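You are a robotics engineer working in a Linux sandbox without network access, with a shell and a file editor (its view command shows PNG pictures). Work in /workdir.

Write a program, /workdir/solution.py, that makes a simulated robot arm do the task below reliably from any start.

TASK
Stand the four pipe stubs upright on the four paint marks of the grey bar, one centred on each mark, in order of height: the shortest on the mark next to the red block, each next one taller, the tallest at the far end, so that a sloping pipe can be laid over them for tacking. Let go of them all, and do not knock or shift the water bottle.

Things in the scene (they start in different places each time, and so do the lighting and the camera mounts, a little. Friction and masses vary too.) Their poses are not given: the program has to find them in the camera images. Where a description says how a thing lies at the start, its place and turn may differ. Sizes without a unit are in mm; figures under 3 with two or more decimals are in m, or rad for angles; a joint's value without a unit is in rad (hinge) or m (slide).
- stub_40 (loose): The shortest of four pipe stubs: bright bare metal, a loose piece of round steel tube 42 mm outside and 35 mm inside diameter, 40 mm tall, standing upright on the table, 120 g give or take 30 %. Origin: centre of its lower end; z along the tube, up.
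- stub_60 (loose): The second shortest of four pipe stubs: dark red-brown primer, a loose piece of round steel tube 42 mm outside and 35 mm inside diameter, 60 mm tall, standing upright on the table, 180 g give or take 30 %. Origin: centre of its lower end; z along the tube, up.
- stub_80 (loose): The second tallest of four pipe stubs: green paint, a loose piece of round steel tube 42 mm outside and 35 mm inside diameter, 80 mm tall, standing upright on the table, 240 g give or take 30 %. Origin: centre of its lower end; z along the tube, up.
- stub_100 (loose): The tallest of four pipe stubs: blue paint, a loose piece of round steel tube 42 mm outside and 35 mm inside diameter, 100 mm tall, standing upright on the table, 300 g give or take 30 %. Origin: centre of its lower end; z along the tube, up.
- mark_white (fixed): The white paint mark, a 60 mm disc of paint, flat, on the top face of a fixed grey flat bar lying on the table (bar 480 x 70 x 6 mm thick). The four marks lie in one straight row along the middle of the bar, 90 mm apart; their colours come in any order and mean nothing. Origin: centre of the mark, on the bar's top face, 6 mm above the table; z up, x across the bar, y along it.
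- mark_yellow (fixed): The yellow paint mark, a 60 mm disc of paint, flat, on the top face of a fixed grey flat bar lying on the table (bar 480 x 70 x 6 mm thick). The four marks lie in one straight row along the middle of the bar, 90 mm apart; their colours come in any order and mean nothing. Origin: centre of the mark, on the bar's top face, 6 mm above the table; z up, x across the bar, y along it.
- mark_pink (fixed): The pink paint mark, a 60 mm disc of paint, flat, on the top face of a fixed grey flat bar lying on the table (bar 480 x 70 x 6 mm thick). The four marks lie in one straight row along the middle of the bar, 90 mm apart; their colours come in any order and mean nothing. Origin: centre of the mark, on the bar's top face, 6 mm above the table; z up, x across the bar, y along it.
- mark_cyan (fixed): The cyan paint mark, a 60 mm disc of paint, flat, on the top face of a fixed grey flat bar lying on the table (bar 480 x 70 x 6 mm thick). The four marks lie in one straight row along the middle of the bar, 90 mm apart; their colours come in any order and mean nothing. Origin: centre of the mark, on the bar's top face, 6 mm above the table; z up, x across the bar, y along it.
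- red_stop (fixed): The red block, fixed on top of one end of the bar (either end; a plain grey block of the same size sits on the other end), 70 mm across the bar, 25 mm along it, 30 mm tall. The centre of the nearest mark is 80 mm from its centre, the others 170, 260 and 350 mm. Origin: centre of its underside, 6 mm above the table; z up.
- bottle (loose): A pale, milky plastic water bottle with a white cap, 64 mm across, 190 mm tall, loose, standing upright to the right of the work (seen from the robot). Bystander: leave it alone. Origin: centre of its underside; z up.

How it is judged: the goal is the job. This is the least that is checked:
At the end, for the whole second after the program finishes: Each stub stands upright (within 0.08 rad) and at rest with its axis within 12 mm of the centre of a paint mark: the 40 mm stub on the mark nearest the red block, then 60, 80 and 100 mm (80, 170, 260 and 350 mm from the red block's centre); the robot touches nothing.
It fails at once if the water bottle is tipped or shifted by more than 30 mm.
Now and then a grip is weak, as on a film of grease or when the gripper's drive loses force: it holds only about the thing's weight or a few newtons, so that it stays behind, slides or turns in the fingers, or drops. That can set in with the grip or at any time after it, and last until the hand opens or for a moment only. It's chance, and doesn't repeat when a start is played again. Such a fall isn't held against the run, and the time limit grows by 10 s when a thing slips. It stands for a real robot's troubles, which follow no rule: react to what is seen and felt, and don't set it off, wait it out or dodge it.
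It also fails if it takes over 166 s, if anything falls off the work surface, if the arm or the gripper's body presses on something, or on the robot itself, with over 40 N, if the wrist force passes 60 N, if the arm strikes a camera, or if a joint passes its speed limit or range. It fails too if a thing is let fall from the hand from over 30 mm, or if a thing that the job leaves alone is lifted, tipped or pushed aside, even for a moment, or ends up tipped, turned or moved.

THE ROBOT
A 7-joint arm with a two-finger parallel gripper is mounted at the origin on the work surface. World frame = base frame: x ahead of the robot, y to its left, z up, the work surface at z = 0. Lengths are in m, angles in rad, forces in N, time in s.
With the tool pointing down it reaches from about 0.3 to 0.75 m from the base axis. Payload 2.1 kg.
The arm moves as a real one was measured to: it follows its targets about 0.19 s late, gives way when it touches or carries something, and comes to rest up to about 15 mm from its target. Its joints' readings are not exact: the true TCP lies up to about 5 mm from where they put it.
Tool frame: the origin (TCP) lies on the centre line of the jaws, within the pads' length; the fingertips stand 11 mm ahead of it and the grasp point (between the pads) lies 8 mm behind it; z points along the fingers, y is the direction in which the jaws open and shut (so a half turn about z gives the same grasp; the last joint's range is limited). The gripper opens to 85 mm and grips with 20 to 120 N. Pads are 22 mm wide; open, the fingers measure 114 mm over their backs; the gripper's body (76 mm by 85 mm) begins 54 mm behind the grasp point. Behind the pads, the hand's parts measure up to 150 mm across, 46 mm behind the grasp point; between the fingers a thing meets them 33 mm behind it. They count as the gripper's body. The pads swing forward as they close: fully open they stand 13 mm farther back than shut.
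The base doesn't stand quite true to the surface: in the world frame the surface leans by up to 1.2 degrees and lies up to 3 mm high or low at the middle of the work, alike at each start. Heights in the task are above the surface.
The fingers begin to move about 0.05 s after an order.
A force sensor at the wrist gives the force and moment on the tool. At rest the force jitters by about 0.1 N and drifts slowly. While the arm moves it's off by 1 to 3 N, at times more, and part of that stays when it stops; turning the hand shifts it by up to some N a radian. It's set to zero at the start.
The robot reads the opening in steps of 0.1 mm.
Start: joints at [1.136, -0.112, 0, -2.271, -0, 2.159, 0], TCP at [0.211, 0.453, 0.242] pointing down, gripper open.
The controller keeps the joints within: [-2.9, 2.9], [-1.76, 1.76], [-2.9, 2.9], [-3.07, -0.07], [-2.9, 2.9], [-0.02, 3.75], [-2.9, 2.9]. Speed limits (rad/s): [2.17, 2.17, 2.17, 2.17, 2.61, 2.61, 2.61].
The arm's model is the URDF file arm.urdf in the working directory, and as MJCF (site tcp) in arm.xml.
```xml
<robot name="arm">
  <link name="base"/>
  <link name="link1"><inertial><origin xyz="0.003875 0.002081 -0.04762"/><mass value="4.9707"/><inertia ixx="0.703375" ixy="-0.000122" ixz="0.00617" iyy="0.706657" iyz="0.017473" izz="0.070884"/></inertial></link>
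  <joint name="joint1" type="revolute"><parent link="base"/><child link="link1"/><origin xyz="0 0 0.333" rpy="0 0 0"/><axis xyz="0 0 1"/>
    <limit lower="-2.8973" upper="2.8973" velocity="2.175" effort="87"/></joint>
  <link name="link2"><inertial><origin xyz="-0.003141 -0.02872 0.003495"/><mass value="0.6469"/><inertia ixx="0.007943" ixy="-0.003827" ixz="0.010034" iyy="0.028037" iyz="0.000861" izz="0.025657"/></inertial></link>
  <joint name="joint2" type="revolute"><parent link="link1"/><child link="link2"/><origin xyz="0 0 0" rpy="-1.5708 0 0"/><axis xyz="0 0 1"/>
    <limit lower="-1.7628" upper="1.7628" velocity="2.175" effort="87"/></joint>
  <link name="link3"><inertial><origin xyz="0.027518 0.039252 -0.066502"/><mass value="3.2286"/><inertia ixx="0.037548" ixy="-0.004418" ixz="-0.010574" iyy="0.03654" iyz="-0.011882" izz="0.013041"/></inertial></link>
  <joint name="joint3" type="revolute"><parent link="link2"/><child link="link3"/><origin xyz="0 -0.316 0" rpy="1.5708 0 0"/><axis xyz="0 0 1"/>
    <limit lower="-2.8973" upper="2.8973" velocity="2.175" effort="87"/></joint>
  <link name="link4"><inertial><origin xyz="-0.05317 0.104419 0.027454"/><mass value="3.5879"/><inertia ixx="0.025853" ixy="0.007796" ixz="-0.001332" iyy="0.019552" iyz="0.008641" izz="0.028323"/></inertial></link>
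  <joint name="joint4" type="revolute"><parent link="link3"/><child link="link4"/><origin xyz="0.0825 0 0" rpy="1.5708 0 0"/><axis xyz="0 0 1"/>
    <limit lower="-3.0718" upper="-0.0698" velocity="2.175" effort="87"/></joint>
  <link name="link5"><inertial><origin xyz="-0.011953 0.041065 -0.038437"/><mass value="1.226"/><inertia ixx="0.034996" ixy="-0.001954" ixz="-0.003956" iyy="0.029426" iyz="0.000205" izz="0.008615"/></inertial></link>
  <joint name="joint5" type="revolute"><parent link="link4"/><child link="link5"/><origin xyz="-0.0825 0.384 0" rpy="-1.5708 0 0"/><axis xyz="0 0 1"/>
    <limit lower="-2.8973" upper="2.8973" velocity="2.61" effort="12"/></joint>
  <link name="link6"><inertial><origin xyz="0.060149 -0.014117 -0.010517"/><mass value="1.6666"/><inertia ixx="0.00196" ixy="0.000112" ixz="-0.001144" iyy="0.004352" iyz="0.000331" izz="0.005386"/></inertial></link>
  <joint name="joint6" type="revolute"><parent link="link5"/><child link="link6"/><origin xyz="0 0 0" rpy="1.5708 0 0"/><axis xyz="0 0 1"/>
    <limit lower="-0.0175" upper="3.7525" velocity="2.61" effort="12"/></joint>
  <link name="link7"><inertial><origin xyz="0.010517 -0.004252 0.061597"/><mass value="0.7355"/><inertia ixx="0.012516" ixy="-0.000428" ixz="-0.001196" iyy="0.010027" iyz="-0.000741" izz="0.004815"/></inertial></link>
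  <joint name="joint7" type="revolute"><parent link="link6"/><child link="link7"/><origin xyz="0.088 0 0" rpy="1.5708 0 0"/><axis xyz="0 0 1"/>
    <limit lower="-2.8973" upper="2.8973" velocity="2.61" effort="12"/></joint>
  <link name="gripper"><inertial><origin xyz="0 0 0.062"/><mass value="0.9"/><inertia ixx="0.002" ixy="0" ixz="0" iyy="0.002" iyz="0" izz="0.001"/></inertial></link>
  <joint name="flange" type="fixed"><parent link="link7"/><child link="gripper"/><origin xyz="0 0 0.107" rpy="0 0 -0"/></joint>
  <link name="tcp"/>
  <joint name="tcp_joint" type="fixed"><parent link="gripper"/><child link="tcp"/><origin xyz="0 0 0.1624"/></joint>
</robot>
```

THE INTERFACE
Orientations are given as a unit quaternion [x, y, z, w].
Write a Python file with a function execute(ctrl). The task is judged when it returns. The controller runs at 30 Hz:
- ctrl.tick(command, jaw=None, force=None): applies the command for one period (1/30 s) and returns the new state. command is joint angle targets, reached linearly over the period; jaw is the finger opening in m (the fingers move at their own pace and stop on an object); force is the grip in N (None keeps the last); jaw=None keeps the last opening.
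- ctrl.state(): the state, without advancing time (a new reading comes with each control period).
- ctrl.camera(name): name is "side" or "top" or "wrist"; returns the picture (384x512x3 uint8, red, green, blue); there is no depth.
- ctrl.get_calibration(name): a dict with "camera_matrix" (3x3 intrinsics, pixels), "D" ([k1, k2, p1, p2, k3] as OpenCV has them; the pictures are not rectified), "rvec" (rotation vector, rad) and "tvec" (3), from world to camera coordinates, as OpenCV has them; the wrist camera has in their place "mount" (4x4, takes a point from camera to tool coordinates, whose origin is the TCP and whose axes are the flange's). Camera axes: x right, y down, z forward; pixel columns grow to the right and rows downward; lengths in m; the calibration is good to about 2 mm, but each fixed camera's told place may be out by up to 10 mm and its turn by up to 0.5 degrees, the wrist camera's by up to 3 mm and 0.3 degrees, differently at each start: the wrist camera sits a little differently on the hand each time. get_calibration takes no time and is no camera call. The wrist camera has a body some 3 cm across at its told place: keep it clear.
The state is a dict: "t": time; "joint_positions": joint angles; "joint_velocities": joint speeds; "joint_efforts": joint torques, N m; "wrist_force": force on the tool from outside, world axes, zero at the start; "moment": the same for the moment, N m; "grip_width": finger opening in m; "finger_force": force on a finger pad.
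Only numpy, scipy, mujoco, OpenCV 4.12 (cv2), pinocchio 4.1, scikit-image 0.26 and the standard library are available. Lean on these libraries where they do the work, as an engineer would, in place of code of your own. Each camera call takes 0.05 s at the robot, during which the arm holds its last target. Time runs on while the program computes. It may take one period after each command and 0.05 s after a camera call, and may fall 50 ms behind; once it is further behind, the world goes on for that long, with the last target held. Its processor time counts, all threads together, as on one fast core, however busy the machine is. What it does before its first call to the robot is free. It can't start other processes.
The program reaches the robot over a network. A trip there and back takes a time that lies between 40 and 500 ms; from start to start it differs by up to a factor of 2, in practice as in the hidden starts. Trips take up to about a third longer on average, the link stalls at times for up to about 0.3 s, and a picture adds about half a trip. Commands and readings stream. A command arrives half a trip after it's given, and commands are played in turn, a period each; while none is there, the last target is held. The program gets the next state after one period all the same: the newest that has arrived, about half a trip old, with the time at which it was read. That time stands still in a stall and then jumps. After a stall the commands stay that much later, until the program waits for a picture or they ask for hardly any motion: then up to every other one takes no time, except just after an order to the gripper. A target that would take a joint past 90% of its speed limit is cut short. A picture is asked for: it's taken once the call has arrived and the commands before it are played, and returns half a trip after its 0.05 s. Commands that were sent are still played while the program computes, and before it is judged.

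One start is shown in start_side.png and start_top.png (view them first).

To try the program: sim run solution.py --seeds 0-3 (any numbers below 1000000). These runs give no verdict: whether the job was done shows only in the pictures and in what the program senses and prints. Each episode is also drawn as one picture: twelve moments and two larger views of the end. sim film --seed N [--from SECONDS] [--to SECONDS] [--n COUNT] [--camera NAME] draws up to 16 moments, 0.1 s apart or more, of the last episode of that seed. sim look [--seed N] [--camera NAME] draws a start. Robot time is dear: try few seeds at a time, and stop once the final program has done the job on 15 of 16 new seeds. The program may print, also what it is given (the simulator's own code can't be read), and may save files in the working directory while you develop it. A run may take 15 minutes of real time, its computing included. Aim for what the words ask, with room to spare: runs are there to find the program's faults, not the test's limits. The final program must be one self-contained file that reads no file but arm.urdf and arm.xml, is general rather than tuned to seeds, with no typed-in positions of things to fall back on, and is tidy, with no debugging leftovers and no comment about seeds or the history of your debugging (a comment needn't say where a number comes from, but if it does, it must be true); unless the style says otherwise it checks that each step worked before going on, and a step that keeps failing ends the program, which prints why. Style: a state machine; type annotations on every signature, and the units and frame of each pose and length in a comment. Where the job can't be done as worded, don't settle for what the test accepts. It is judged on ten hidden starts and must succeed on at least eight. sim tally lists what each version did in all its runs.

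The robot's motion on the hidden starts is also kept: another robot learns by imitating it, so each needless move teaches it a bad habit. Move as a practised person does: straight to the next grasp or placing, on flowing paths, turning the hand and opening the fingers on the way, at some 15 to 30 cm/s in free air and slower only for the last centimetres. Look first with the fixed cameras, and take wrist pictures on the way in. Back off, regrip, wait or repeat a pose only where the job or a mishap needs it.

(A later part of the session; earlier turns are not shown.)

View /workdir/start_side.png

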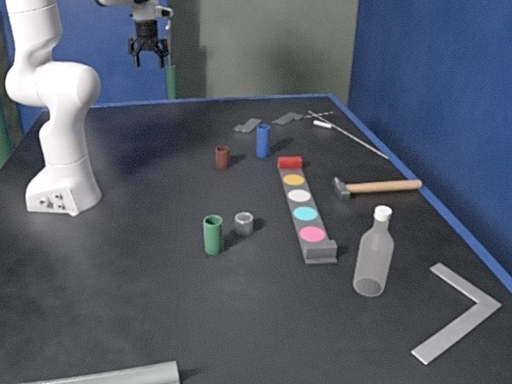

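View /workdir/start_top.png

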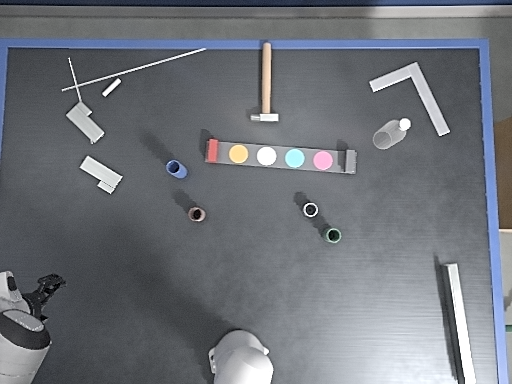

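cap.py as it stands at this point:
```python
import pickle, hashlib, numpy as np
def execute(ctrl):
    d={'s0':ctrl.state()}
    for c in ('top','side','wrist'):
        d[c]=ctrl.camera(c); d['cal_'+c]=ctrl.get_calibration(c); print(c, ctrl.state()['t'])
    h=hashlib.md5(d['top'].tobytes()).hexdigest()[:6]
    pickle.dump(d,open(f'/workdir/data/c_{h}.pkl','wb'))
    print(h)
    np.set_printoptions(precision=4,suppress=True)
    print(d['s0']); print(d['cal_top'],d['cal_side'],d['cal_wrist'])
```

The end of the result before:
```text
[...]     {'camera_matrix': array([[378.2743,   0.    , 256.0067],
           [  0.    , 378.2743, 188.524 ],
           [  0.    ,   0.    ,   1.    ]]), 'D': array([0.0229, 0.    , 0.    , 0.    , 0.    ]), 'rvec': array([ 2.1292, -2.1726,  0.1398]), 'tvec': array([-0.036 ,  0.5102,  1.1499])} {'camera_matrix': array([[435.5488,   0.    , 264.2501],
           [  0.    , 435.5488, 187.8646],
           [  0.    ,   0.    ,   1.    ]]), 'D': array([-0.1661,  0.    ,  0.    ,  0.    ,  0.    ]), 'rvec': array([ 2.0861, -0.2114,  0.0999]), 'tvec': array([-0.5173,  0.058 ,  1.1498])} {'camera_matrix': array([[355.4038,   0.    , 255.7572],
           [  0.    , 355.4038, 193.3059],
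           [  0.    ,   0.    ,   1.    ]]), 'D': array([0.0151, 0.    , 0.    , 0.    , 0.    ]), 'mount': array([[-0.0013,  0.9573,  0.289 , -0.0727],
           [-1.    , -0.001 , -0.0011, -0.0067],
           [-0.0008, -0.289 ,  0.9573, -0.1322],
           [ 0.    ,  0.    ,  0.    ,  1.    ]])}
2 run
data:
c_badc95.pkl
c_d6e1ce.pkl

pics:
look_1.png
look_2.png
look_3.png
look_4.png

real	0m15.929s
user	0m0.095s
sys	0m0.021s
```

```bash
cd /workdir; sed -i '/set_printoptions/d;/print(d\[/d;s/; print(c, ctrl.state()\[.t.\])//' cap.py; sed -i "s/for c in ('top','side','wrist')/for c in ('top','side')/" cap.py; sim run cap.py --seeds 2-17 | grep -v -e peaks -e printed | paste - - ; 
cat > mont.py <<'E'
import pickle,glob,os,cv2,numpy as np
fs=sorted(glob.glob('data/c_*.pkl'),key=os.path.getmtime)
D=[pickle.load(open(f,'rb')) for f in fs]
for c in('top','side'):
  for k in range(2):
    ims=[d[c] for d in D[9*k:9*k+9]]
    cv2.imwrite(f'm_{c}{k}.png',np.vstack([np.hstack(ims[i:i+3]) for i in (0,3,6)])[...,::-1])
E
python3 mont.py
```

```text
seed 2: ran (1.86 s)	    7b0c3b
seed 3: ran (2.0 s)	    57be6a
seed 4: ran (1.93 s)	    2a09cf
seed 5: ran (2.04 s)	    0030b4
seed 6: ran (1.87 s)	    950fe4
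seed 7: ran (1.97 s)	    a05cae
seed 8: ran (1.82 s)	    f45666
seed 9: ran (1.86 s)	    6ad490
seed 10: ran (2.01 s)	    9c8d98
seed 11: ran (2.02 s)	    13ae24
seed 12: ran (1.87 s)	    7a8596
seed 13: ran (2.0 s)	    4dcf22
seed 14: ran (2.13 s)	    e3bcac
seed 15: ran (2.04 s)	    63032a
seed 16: ran (2.05 s)	    e62897
seed 17: ran (2.14 s)	    a97e40
16 run
```

View /workdir/m_top0.png

View /workdir/m_top1.png

View /workdir/m_side0.png

View /workdir/m_side1.png

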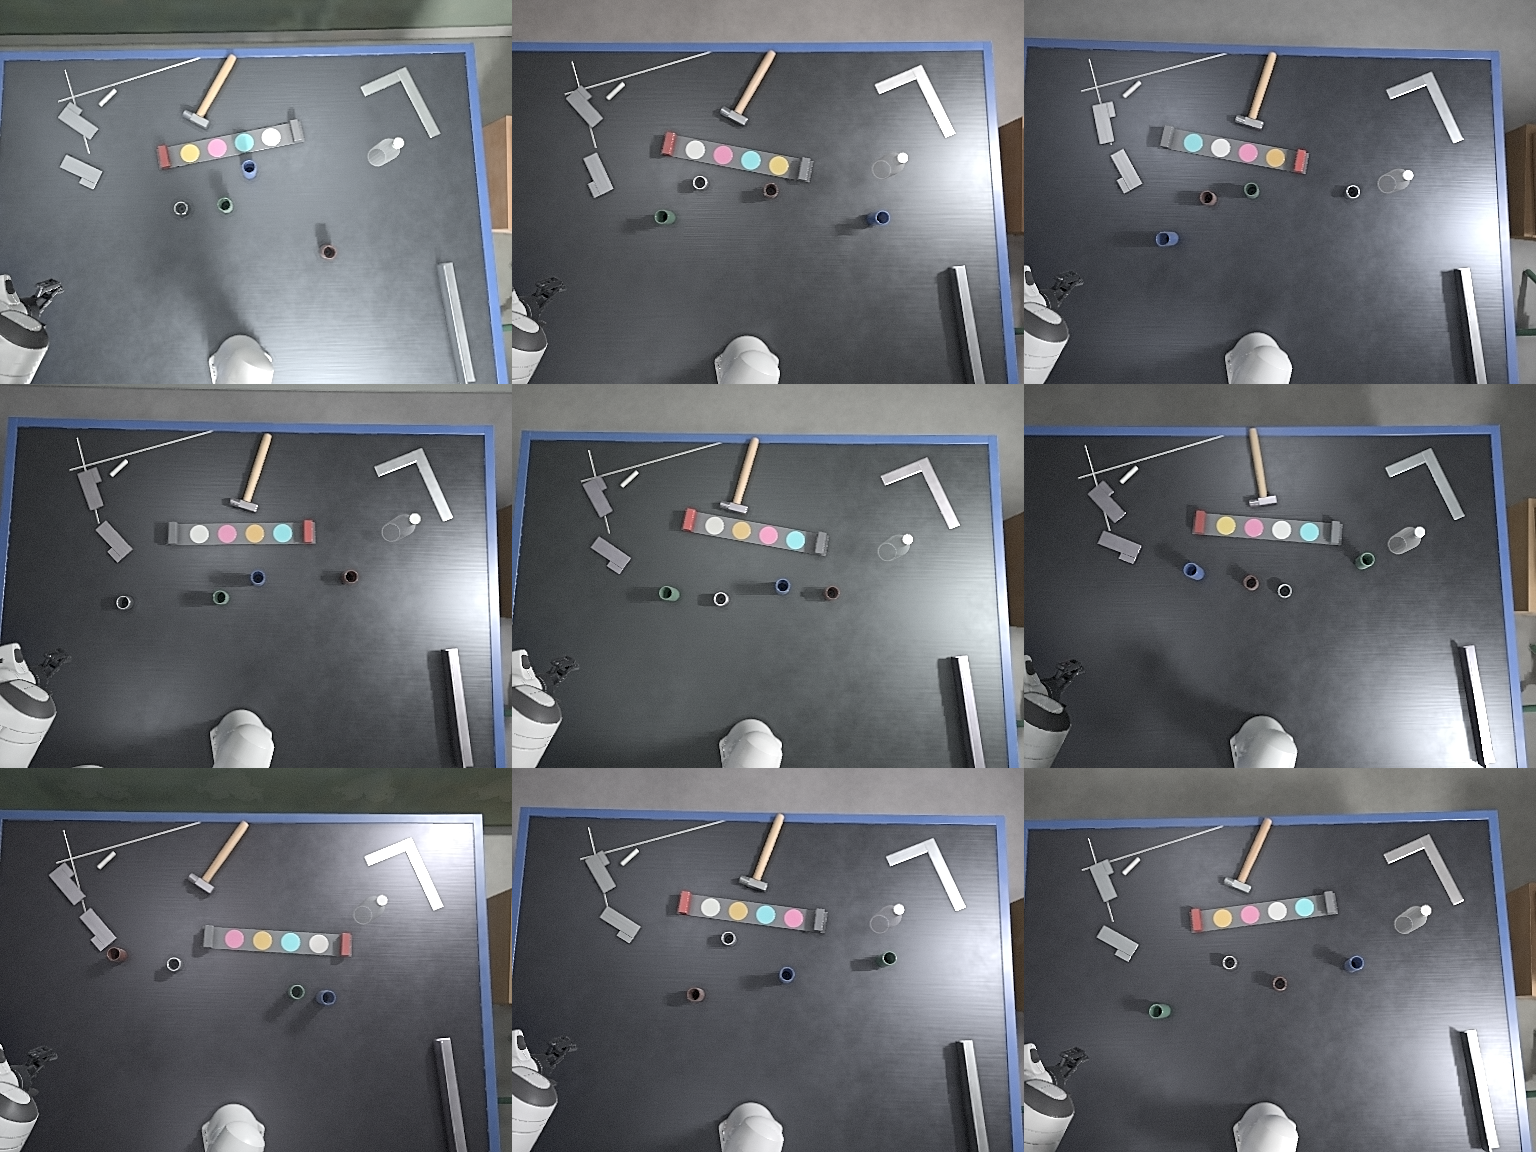

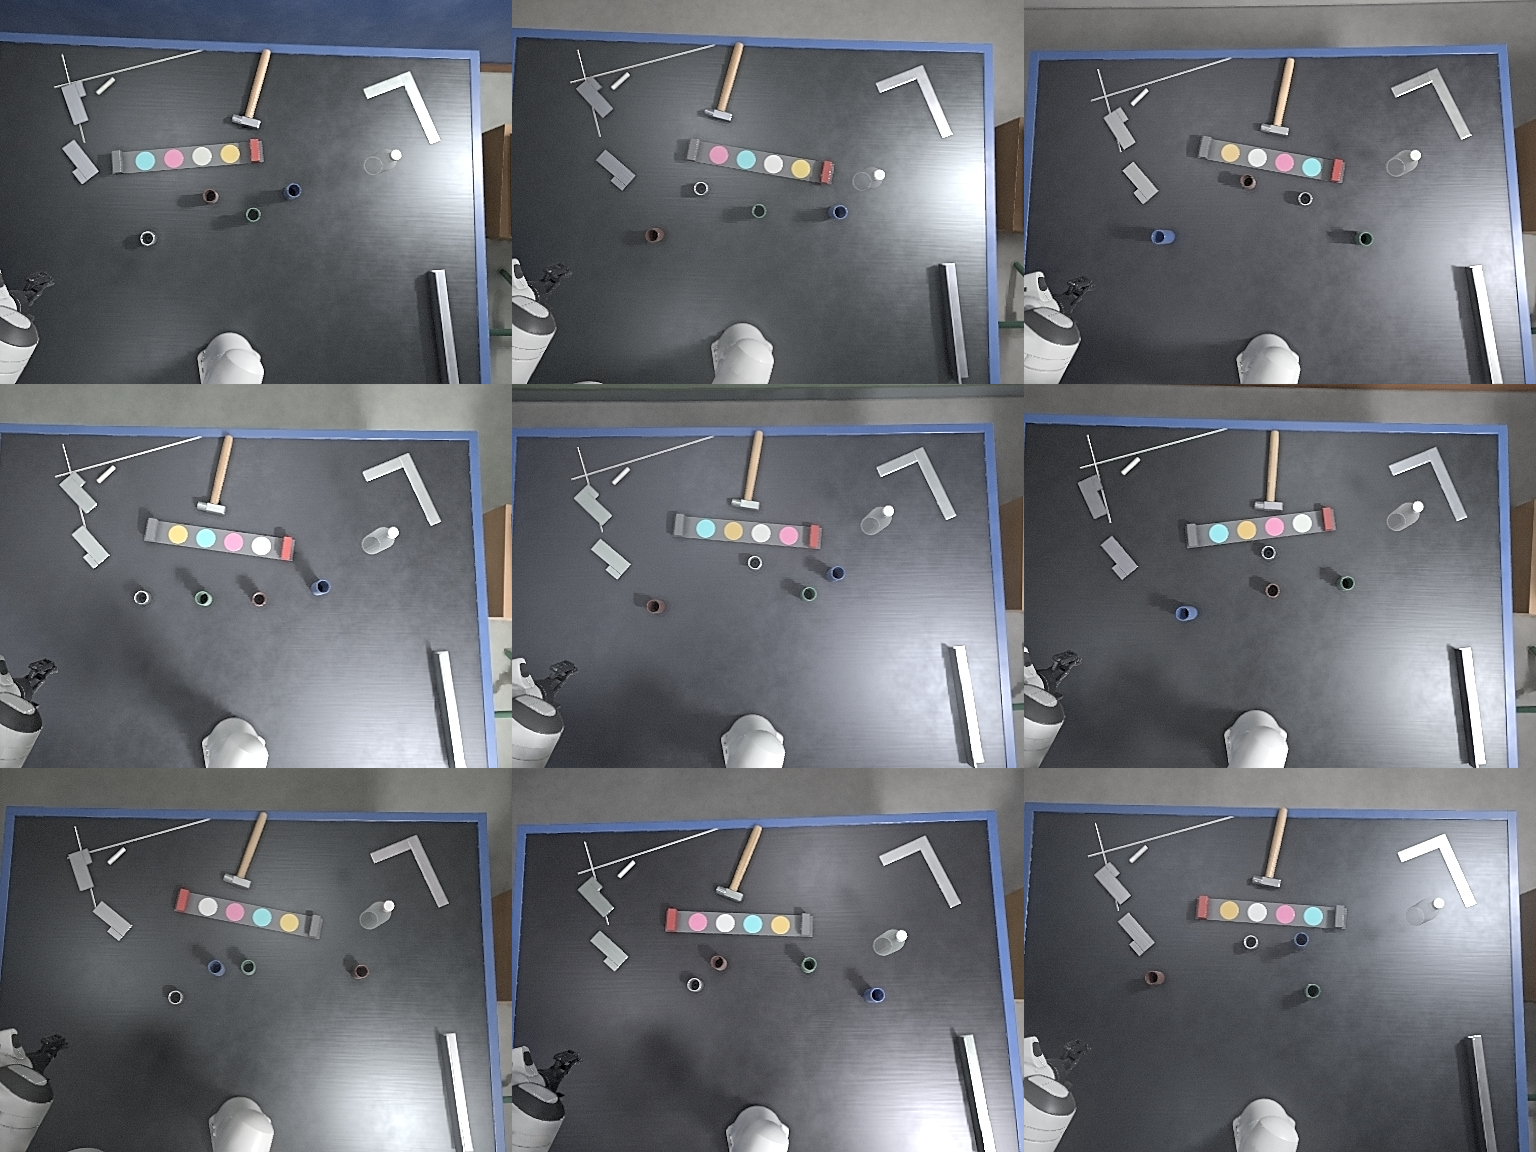

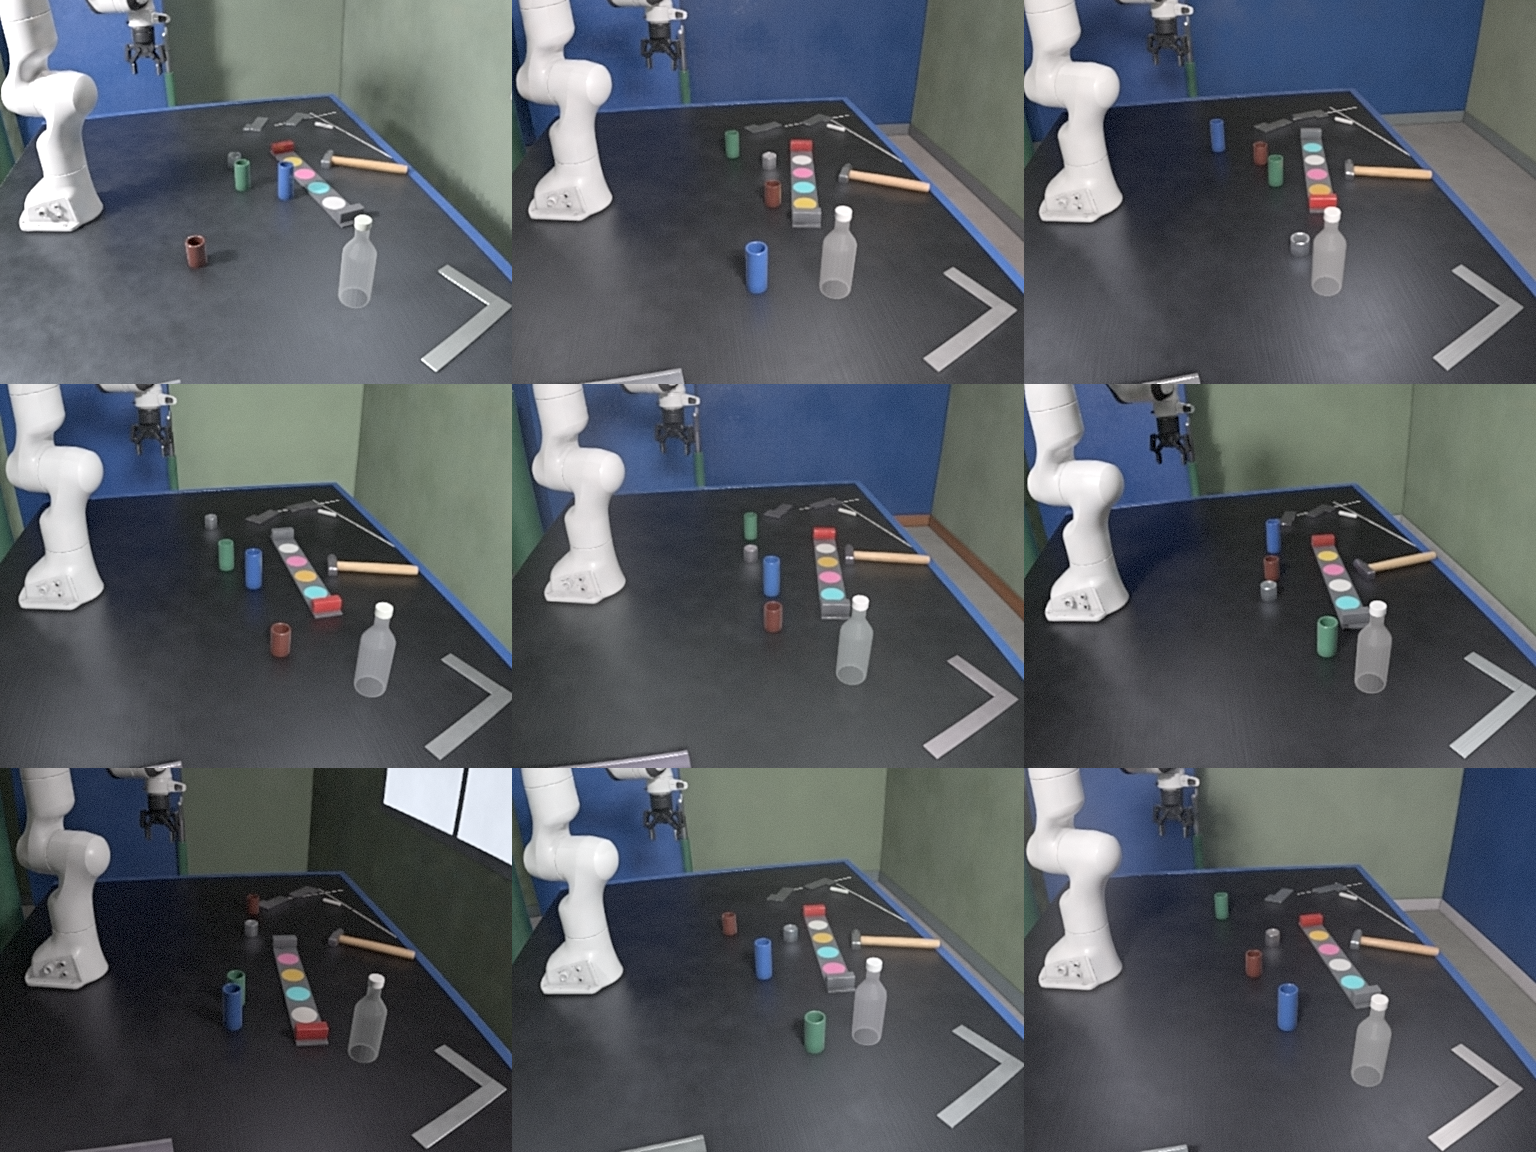

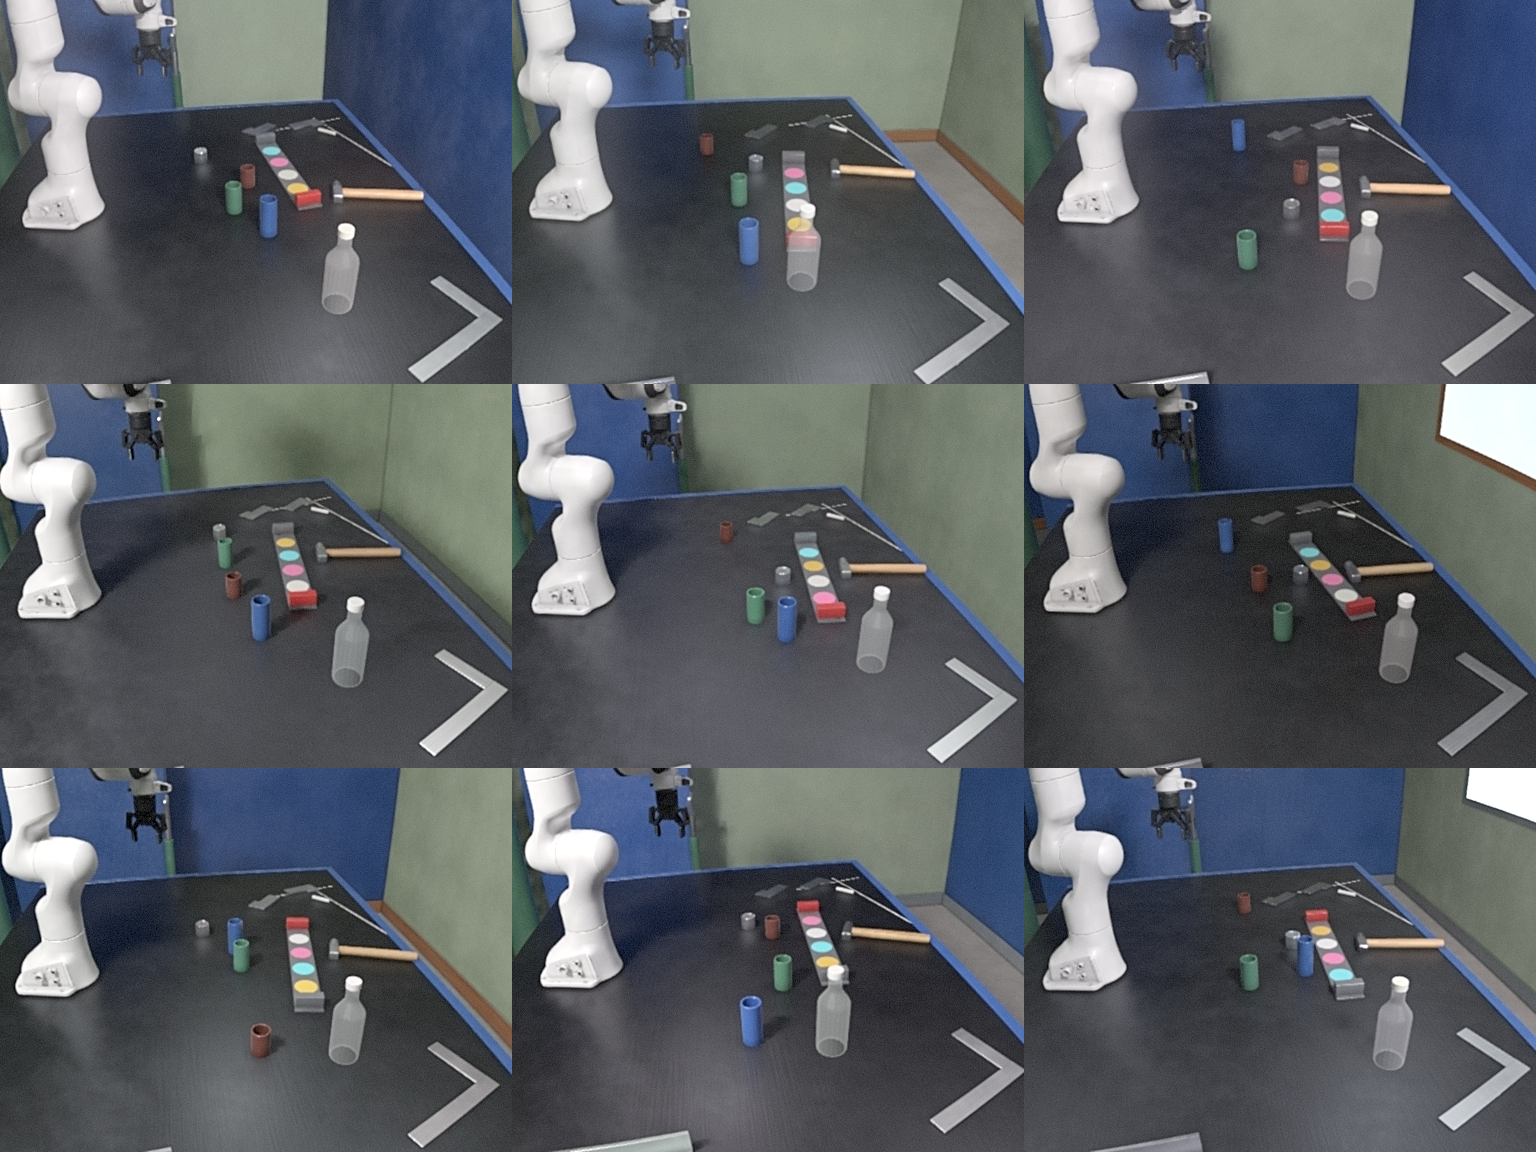

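```bash
cd /workdir; cat > z.py <<'E'
import pickle,glob,os,cv2,numpy as np
fs=sorted(glob.glob('data/c_*.pkl'),key=os.path.getmtime)
D=[pickle.load(open(f,'rb')) for f in fs]
ims=[cv2.resize(D[i]['top'][110:260,100:430],None,fx=3,fy=3,interpolation=cv2.INTER_NEAREST) for i in (0,6,10,15,17,2)]
cv2.imwrite('z.png',np.vstack([np.hstack(ims[i:i+2]) for i in (0,2,4)])[...,::-1])
for d in D[:4]:
  for c in('top','side'):
    k=d['cal_'+c];R=cv2.Rodrigues(k['rvec'])[0];print(c,-R.T@k['tvec'])
  print(d['cal_wrist']['mount'][:3,3] if 'cal_wrist' in d else '')
E
python3 z.py
```

View /workdir/z.png

```text
top [ 0.35226939 -0.04858554  1.20725668]
side [ 0.3322316  -1.04929173  0.61774627]
[-0.07267784 -0.00665757 -0.1321877 ]
top [ 0.37489054 -0.06069465  1.18960451]
side [ 0.33269409 -1.06322715  0.6028718 ]
[-0.07267797 -0.00665584 -0.13218647]
top [ 0.36711233 -0.03352841  1.21715333]
side [ 0.32939938 -1.04286265  0.640175  ]

top [ 0.3796753  -0.05007743  1.21736344]
side [ 0.31212791 -1.03553463  0.60521822]
```

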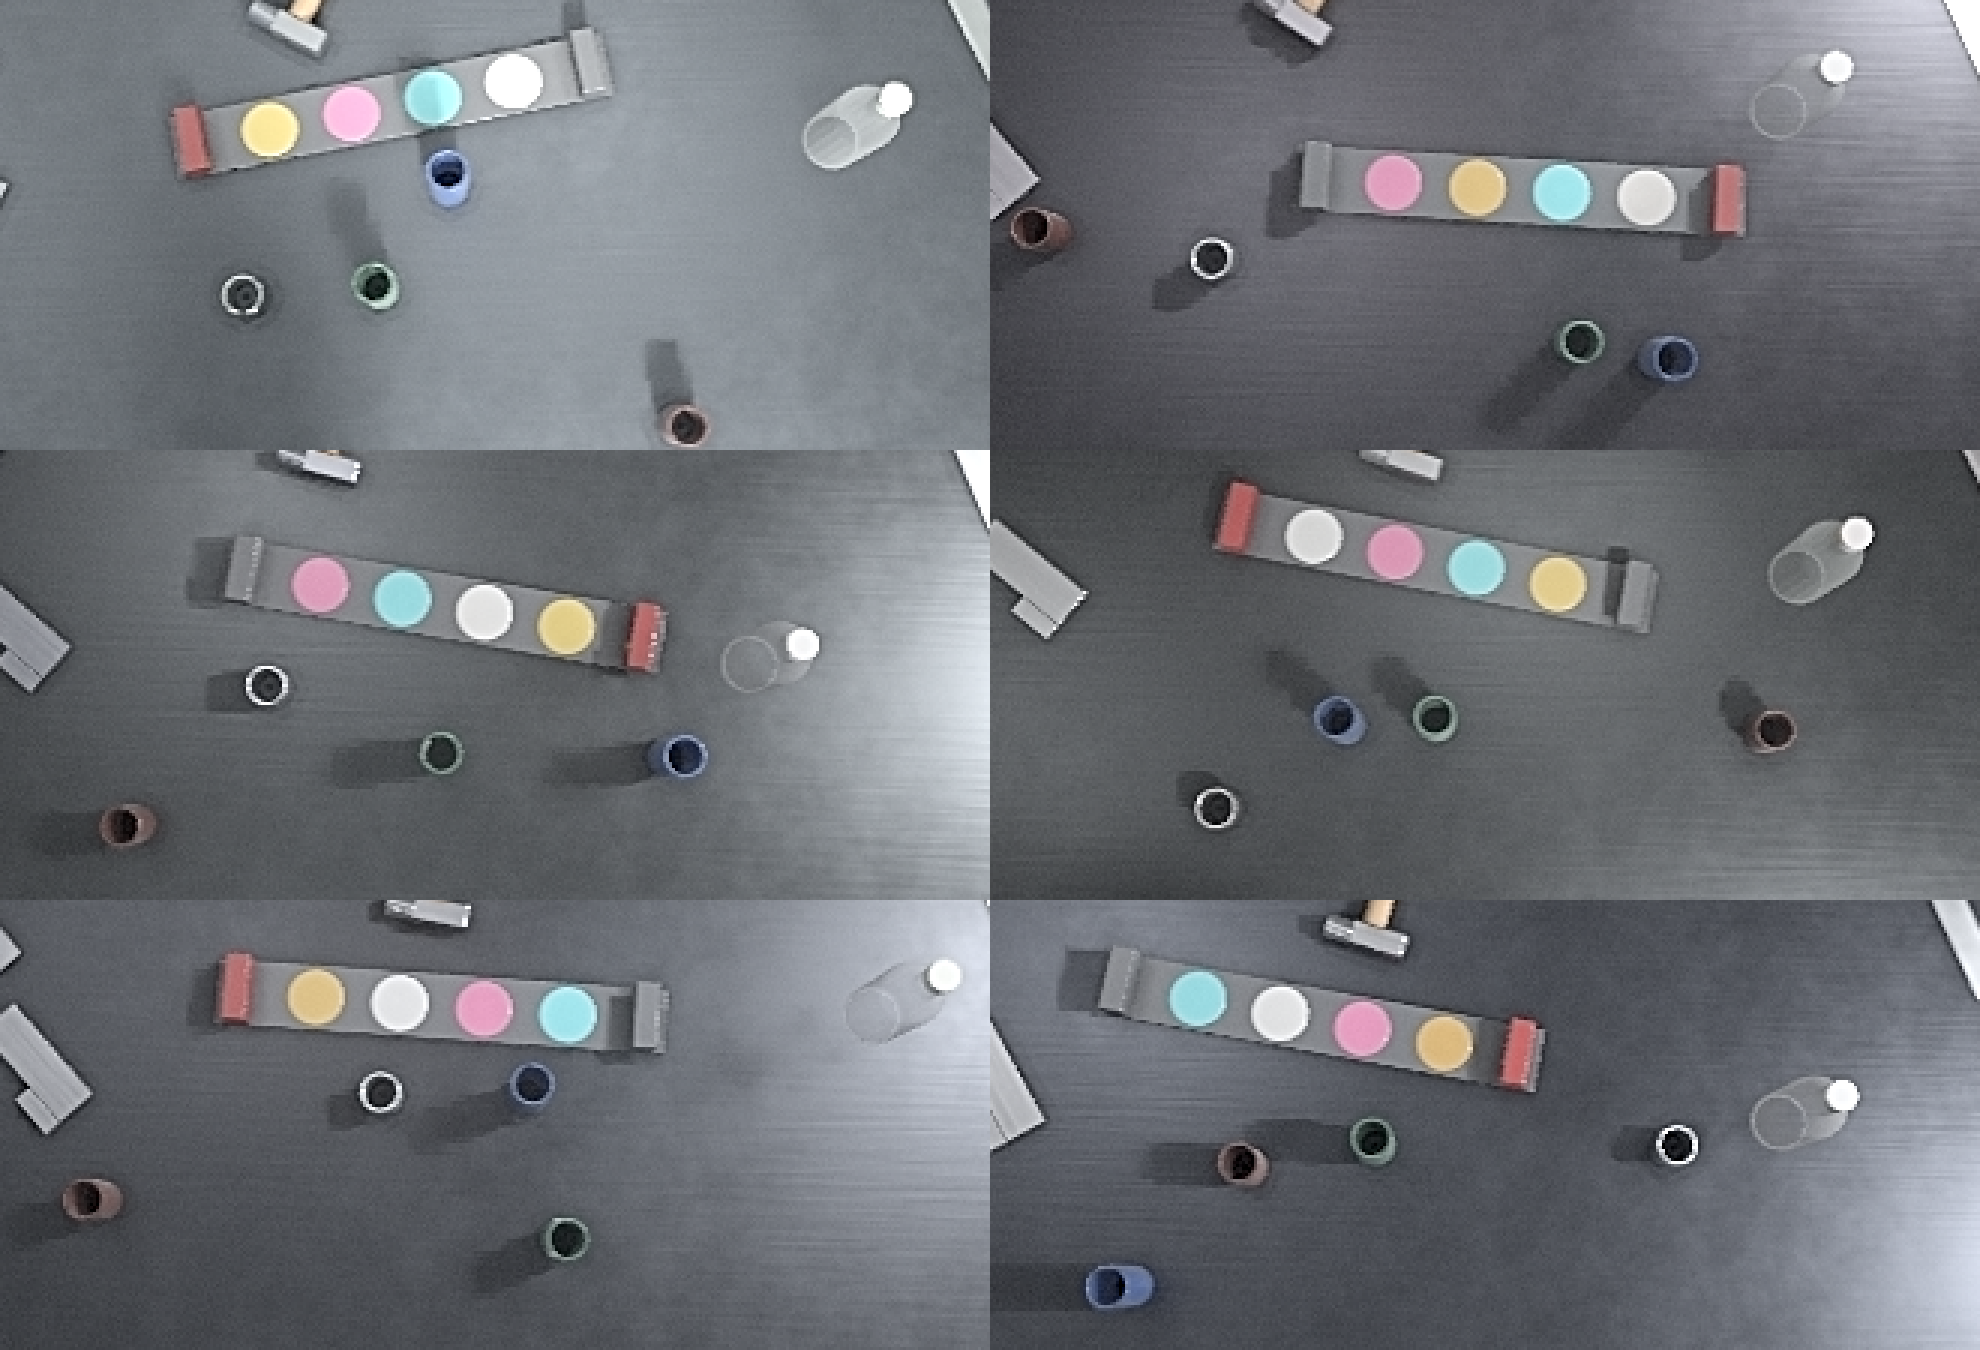

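```bash
cd /workdir; cat > per.py <<'E'
import numpy as np, cv2
class View:
    def __init__(s,img,cal,T=None):
        s.img=img; s.K=np.array(cal['camera_matrix']); s.D=np.array(cal['D'])
        if T is None:
            s.R=cv2.Rodrigues(np.array(cal['rvec']))[0]; s.t=np.array(cal['tvec'])
        else:
            W=T@cal['mount']; s.R=W[:3,:3].T; s.t=-s.R@W[:3,3]
        s.c=-s.R.T@s.t
    def project(s,P):
        p=P@s.R.T+s.t; n=p[...,:2]/p[...,2:]
        r2=(n**2).sum(-1,keepdims=True); n=n*(1+s.D[0]*r2)
        return n*np.diag(s.K)[:2]+s.K[:2,2]
    def plan(s,lo,hi,z,res):
        X,Y=np.meshgrid(np.arange(lo[0],hi[0],res),np.arange(lo[1],hi[1],res),indexing='ij')
        uv=s.project(np.stack([X,Y,X*0+z],-1)).astype('f4')
        return cv2.remap(s.img,uv[...,0],uv[...,1],cv2.INTER_LINEAR,borderMode=cv2.BORDER_REPLICATE).astype('f4')
def shift(a,d):
    return cv2.warpAffine(a,np.array([[1,0,-d[1]],[0,1,-d[0]]],'f4'),a.shape[1::-1],borderMode=cv2.BORDER_REPLICATE)
def ring(g,rb,rd,res,n=12):
    ds=[]
    for a in np.arange(n)*2*np.pi/n:
        u=np.array([np.cos(a),np.sin(a)])/res
        ds.append(shift(g,u*rb)-shift(g,u*rd))
    ds=np.array(ds); return ds.mean(0)-ds.std(0)
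def peaks(s,n,sep):
    s=s.copy();o=[]
    for _ in range(n):
        i,j=np.unravel_index(s.argmax(),s.shape);o.append((i,j,s[i,j]));cv2.circle(s,(int(j),int(i)),sep,-9,-1)
    return o
if __name__=='__main__':
    import pickle,glob,os,time
    np.set_printoptions(precision=3,suppress=True,linewidth=170)
    fs=sorted(glob.glob('data/c_*.pkl'),key=os.path.getmtime)
    lo=np.array([.2,-.65]);hi=np.array([.85,.6]);res=.002
    for k,f in enumerate(fs):
        d=pickle.load(open(f,'rb'));v=View(d['top'],d['cal_top']);t=time.process_time()
        print('seed',k)
        im=v.plan(lo,hi,.07,res);g=cv2.GaussianBlur(np.log(im.max(2)+20),(0,0),.7)
        for i,j,s in peaks(ring(g,.0195,.012,res),5,18):
            w=im[i-20:i+21,j-20:j+21];r=np.hypot(*np.mgrid[-20:21,-20:21])*res
            if w.shape[:2]!=r.shape: print('  edge',s);continue
            c=np.log(w[(r>.016)&(r<.022)].mean(0)+5)-np.log(np.median(w[(r>.03)&(r<.04)],0)+5)
            print('  ring',lo+res*np.array([i,j]),round(s,2),c-c.mean())
        im=v.plan(lo,hi,.006,res);g=cv2.GaussianBlur(np.log(im.max(2)+20),(0,0),.7)
        print('  marks',[(lo+res*np.array([i,j]),round(float(s),2)) for i,j,s in peaks(ring(g,.025,.034,res),5,25)])
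        im=v.plan(lo,hi,.19,res);g=cv2.GaussianBlur(np.log(im.min(2)+20),(0,0),.7)
        print('  cap',[(lo+res*np.array([i,j]),round(float(s),2)) for i,j,s in peaks(ring(g,.011,.019,res),3,25)],time.process_time()-t)
E
python3 per.py | sed 's/array//g'
```

```text
seed 0
  ring [ 0.31  -0.258] 0.71 [ 0.079 -0.025 -0.054]
  ring [0.456 0.048] 0.62 [-0.015  0.047 -0.031]
  ring [0.45  0.184] 0.53 [ 0.026 -0.    -0.026]
  ring [ 0.57  -0.026] 0.51 [-0.083 -0.026  0.109]
  edge 0.113426715
  marks [(([0.634, 0.168]), 0.4), (([0.65 , 0.078]), 0.3), (([ 0.666, -0.01 ]), 0.29), (([ 0.682, -0.098]), 0.28), (([ 0.582, -0.024]), 0.08)]
  cap [(([ 0.608, -0.44 ]), 0.29), (([0.678, 0.096]), 0.18), (([ 0.762, -0.36 ]), 0.17)] 1.49181193
seed 1
  ring [0.536 0.138] 1.07 [ 0.023  0.    -0.023]
  ring [ 0.51  -0.072] 0.83 [ 0.077 -0.02  -0.057]
  ring [ 0.426 -0.402] 0.6 [-0.082 -0.027  0.109]
  ring [0.436 0.248] 0.58 [-0.029  0.057 -0.027]
  ring [0.734 0.068] 0.11 [ 0.001  0.002 -0.003]
  marks [(([0.65 , 0.166]), 0.48), (([ 0.596, -0.1  ]), 0.44), (([ 0.614, -0.012]), 0.42), (([0.632, 0.078]), 0.37), (([0.76 , 0.496]), 0.09)]
  cap [(([ 0.58 , -0.426]), 0.36), (([0.688, 0.004]), 0.23), (([ 0.776, -0.376]), 0.21)] 0.920764562
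seed 2
  ring [ 0.512 -0.286] 1.23 [ 0.032  0.013 -0.045]
  ring [0.514 0.026] 0.76 [-0.009  0.05  -0.041]
  ring [0.488 0.158] 0.59 [ 0.101 -0.022 -0.078]
  ring [0.362 0.28 ] 0.39 [-0.109 -0.028  0.137]
  ring [0.754 0.046] 0.13 [ 0.079  0.012 -0.091]
  marks [(([0.658, 0.132]), 0.47), (([0.674, 0.222]), 0.39), (([0.644, 0.044]), 0.38), (([ 0.628, -0.046]), 0.38), (([0.362, 0.294]), 0.11)]
  cap [(([ 0.546, -0.412]), 0.49), (([0.682, 0.004]), 0.2), (([ 0.656, -0.552]), 0.18)] 0.9642097949999999
seed 3
  ring [0.394 0.356] 0.82 [ 0.017  0.004 -0.022]
  ring [ 0.49 -0.33] 0.81 [ 0.081 -0.023 -0.057]
  ring [0.416 0.062] 0.67 [-0.025  0.051 -0.026]
  ring [ 0.478 -0.048] 0.61 [-0.088 -0.025  0.114]
  ring [0.732 0.008] 0.16 [ 0.067  0.009 -0.076]
  marks [(([0.622, 0.146]), 0.48), (([ 0.632, -0.124]), 0.39), (([ 0.628, -0.034]), 0.37), (([0.626, 0.056]), 0.34), (([ 0.486, -0.048]), 0.09)]
  cap [(([ 0.642, -0.478]), 0.66), (([ 0.652, -0.562]), 0.18), (([ 0.276, -0.568]), 0.17)] 1.0736926699999998
seed 4
  ring [0.43  0.096] 1.05 [ 0.027 -0.009 -0.017]
  ring [ 0.47 -0.09] 0.72 [-0.073 -0.027  0.1  ]
  ring [ 0.452 -0.24 ] 0.71 [ 0.076 -0.032 -0.044]
  ring [0.446 0.26 ] 0.6 [-0.031  0.055 -0.025]
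  ring [0.742 0.072] 0.14 [ 0.064 -0.005 -0.06 ]
  marks [(([0.674, 0.132]), 0.42), (([ 0.626, -0.132]), 0.4), (([ 0.642, -0.044]), 0.35), (([0.658, 0.044]), 0.35), (([ 0.476, -0.092]), 0.09)]
  cap [(([ 0.588, -0.426]), 0.45), (([0.43 , 0.206]), 0.19), (([ 0.634, -0.55 ]), 0.15)] 1.102851437
seed 5
  ring [ 0.446 -0.074] 1.15 [ 0.018  0.013 -0.031]
  ring [0.472 0.026] 0.82 [ 0.085 -0.02  -0.064]
  ring [ 0.536 -0.324] 0.7 [-0.037  0.064 -0.027]
  ring [0.512 0.204] 0.5 [-0.117 -0.031  0.148]
  ring [0.804 0.482] 0.19 [ 0.02   0.007 -0.026]
  marks [(([ 0.648, -0.068]), 0.48), (([0.664, 0.11 ]), 0.45), (([ 0.64 , -0.158]), 0.44), (([0.656, 0.02 ]), 0.37), (([0.518, 0.212]), 0.17)]
  cap [(([ 0.592, -0.442]), 0.65), (([ 0.27 , -0.552]), 0.24), (([ 0.64 , -0.548]), 0.21)] 1.1291565280000002
seed 6
  ring [0.49  0.178] 0.93 [ 0.015  0.013 -0.028]
  ring [ 0.412 -0.192] 0.72 [-0.029  0.052 -0.023]
  ring [0.518 0.356] 0.54 [ 0.078 -0.015 -0.064]
  ring [ 0.396 -0.286] 0.48 [-0.07  -0.013  0.084]
  edge 0.095712125
  marks [(([ 0.566, -0.268]), 0.41), (([ 0.57 , -0.178]), 0.37), (([ 0.574, -0.088]), 0.37), (([0.578, 0.002]), 0.35), (([0.714, 0.516]), 0.17)]
  cap [(([ 0.662, -0.41 ]), 0.34), (([0.69 , 0.068]), 0.2), (([ 0.282, -0.566]), 0.17)] 1.1594544500000001
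seed 7
  ring [ 0.514 -0.406] 0.93 [-0.017  0.038 -0.021]
  ring [0.56  0.078] 0.86 [ 0.017  0.007 -0.024]
  ring [ 0.456 -0.1  ] 0.76 [-0.069 -0.016  0.085]
  ring [0.388 0.17 ] 0.51 [ 0.098 -0.019 -0.079]
  edge 0.1493423
  marks [(([0.672, 0.15 ]), 0.42), (([ 0.652, -0.028]), 0.39), (([0.662, 0.06 ]), 0.38), (([ 0.642, -0.118]), 0.36), (([ 0.46 , -0.102]), 0.13)]
  cap [(([ 0.63 , -0.394]), 0.5), (([ 0.274, -0.562]), 0.22), (([ 0.686, -0.02 ]), 0.19)] 1.36046507
seed 8
  ring [0.508 0.098] 0.96 [ 0.027  0.005 -0.032]
  ring [ 0.44  -0.052] 0.81 [ 0.074 -0.014 -0.06 ]
  ring [ 0.498 -0.288] 0.59 [-0.081 -0.014  0.095]
  ring [0.368 0.316] 0.59 [-0.052  0.083 -0.03 ]
  ring [ 0.27  -0.592] 0.11 [ 0.01   0.006 -0.016]
  marks [(([ 0.682, -0.05 ]), 0.45), (([ 0.692, -0.14 ]), 0.43), (([0.664, 0.128]), 0.39), (([0.672, 0.038]), 0.34), (([ 0.502, -0.296]), 0.11)]
  cap [(([ 0.626, -0.464]), 0.59), (([ 0.672, -0.198]), 0.22), (([0.368, 0.256]), 0.18)] 1.3384904499999983
seed 9
  ring [0.356 0.244] 1.05 [ 0.023 -0.003 -0.021]
  ring [ 0.432 -0.066] 0.96 [-0.011  0.034 -0.024]
  ring [0.486 0.064] 0.74 [ 0.081 -0.026 -0.055]
  ring [ 0.508 -0.188] 0.69 [-0.064 -0.025  0.089]
  ring [ 0.746 -0.03 ] 0.13 [ 0.047  0.007 -0.054]
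  marks [(([0.618, 0.102]), 0.42), (([0.628, 0.014]), 0.42), (([0.598, 0.28 ]), 0.39), (([0.608, 0.19 ]), 0.32), (([ 0.514, -0.194]), 0.15)]
  cap [(([ 0.6  , -0.452]), 0.33), (([ 0.776, -0.38 ]), 0.22), (([ 0.276, -0.564]), 0.22)] 1.2870466189999998
seed 10
  ring [0.486 0.138] 0.81 [ 0.023 -0.003 -0.02 ]
  ring [ 0.422 -0.042] 0.72 [-0.016  0.03  -0.014]
  ring [ 0.424 -0.288] 0.57 [-0.068 -0.027  0.095]
  ring [0.342 0.276] 0.44 [ 0.096 -0.027 -0.069]
  ring [0.742 0.1  ] 0.14 [ 0.067 -0.006 -0.061]
  marks [(([ 0.576, -0.082]), 0.49), (([ 0.562, -0.172]), 0.44), (([0.588, 0.006]), 0.39), (([0.602, 0.096]), 0.37), (([ 0.426, -0.298]), 0.08)]
  cap [(([ 0.526, -0.37 ]), 0.47), (([ 0.772, -0.376]), 0.19), (([ 0.276, -0.558]), 0.16)] 1.2324670479999984
seed 11
  ring [ 0.472 -0.12 ] 1.02 [ 0.012  0.012 -0.025]
  ring [ 0.35  -0.302] 0.87 [-0.028  0.05  -0.022]
  ring [0.526 0.054] 0.52 [ 0.081 -0.017 -0.064]
  ring [0.358 0.32 ] 0.48 [-0.127 -0.025  0.153]
  ring [0.698 0.026] 0.16 [ 0.002  0.006 -0.009]
  marks [(([0.614, 0.03 ]), 0.48), (([ 0.58 , -0.146]), 0.43), (([0.63, 0.12]), 0.42), (([ 0.598, -0.058]), 0.38), (([0.358, 0.336]), 0.1)]
  cap [(([ 0.58 , -0.418]), 0.52), (([ 0.762, -0.376]), 0.17), (([ 0.65 , -0.058]), 0.17)] 1.236370891
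seed 12
  ring [ 0.43  -0.068] 0.89 [ 0.068 -0.016 -0.052]
  ring [0.434 0.282] 0.73 [ 0.019  0.01  -0.029]
  ring [ 0.47 -0.26] 0.57 [-0.073 -0.02   0.093]
  ring [0.432 0.1  ] 0.54 [-0.02   0.052 -0.031]
  ring [ 0.274 -0.57 ] 0.12 [-0.002  0.002  0.   ]
  marks [(([0.642, 0.192]), 0.35), (([ 0.606, -0.074]), 0.32), (([0.628, 0.102]), 0.29), (([0.616, 0.014]), 0.27), (([0.744, 0.492]), 0.12)]
  cap [(([ 0.608, -0.432]), 0.35), (([ 0.274, -0.548]), 0.23), (([0.67 , 0.042]), 0.2)] 1.3311949199999997
seed 13
  ring [ 0.544 -0.008] 0.86 [ 0.016  0.013 -0.029]
  ring [ 0.448 -0.172] 0.67 [-0.028  0.056 -0.028]
  ring [ 0.51  -0.262] 0.53 [-0.067 -0.018  0.085]
  ring [0.414 0.296] 0.4 [ 0.103 -0.024 -0.079]
  ring [ 0.612 -0.168] 0.13 [-0.022  0.008  0.014]
  marks [(([ 0.65 , -0.026]), 0.39), (([0.668, 0.154]), 0.36), (([0.658, 0.064]), 0.33), (([ 0.642, -0.116]), 0.33), (([0.714, 0.492]), 0.07)]
  cap [(([ 0.668, -0.384]), 0.51), (([ 0.69 , -0.012]), 0.17), (([ 0.784, -0.372]), 0.16)] 1.1969543220000034
seed 14
  ring [ 0.55 -0.02] 1.05 [ 0.017  0.001 -0.018]
  ring [ 0.436 -0.036] 1.05 [ 0.07  -0.019 -0.051]
  ring [ 0.464 -0.26 ] 1.03 [-0.019  0.043 -0.024]
  ring [0.36  0.226] 0.41 [-0.117 -0.019  0.136]
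  ring [0.788 0.528] 0.17 [ 0.02   0.007 -0.026]
  marks [(([ 0.658, -0.124]), 0.43), (([0.618, 0.142]), 0.41), (([0.63 , 0.054]), 0.39), (([ 0.644, -0.036]), 0.36), (([0.36 , 0.236]), 0.15)]
  cap [(([ 0.672, -0.43 ]), 0.55), (([ 0.662, -0.044]), 0.24), (([0.366, 0.176]), 0.23)] 1.2072354960000027
seed 15
  ring [0.372 0.204] 0.87 [ 0.021  0.001 -0.023]
  ring [ 0.46  -0.358] 0.66 [ 0.075 -0.028 -0.048]
  ring [ 0.466 -0.016] 0.65 [-0.025  0.039 -0.014]
  ring [0.462 0.084] 0.44 [-0.076 -0.024  0.1  ]
  ring [ 0.63  -0.198] 0.1 [ 0.008  0.001 -0.009]
  marks [(([0.67 , 0.124]), 0.47), (([ 0.62 , -0.142]), 0.4), (([ 0.636, -0.054]), 0.4), (([0.652, 0.034]), 0.36), (([0.468, 0.09 ]), 0.12)]
  cap [(([ 0.632, -0.402]), 0.56), (([ 0.276, -0.556]), 0.27), (([ 0.772, -0.37 ]), 0.2)] 1.2156532159999998
seed 16
  ring [ 0.488 -0.176] 0.79 [-0.028  0.057 -0.028]
  ring [0.436 0.172] 0.77 [ 0.017  0.008 -0.025]
  ring [ 0.394 -0.376] 0.55 [-0.087 -0.018  0.105]
  ring [0.5 0.1] 0.38 [ 0.088 -0.02  -0.068]
  ring [0.786 0.514] 0.15 [ 0.004  0.019 -0.023]
  marks [(([0.638, 0.088]), 0.47), (([ 0.628, -0.092]), 0.39), (([ 0.634, -0.002]), 0.39), (([0.644, 0.176]), 0.36), (([ 0.394, -0.386]), 0.09)]
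  cap [(([ 0.548, -0.418]), 0.5), (([ 0.268, -0.57 ]), 0.27), (([0.672, 0.028]), 0.24)] 1.2227248120000027
seed 17
  ring [0.536 0.058] 0.84 [ 0.016  0.011 -0.027]
  ring [ 0.394 -0.13 ] 0.79 [-0.011  0.037 -0.026]
  ring [ 0.548 -0.096] 0.58 [-0.051 -0.02   0.071]
  ring [0.426 0.346] 0.41 [ 0.106 -0.03  -0.076]
  ring [ 0.622 -0.186] 0.13 [ 0.003 -0.003  0.   ]
  marks [(([0.64 , 0.044]), 0.42), (([0.646, 0.134]), 0.37), (([ 0.632, -0.134]), 0.36), (([ 0.636, -0.046]), 0.33), (([0.692, 0.484]), 0.08)]
  cap [(([ 0.274, -0.548]), 0.2), (([ 0.634, -0.456]), 0.17), (([ 0.766, -0.364]), 0.16)] 1.2412312310000004
```

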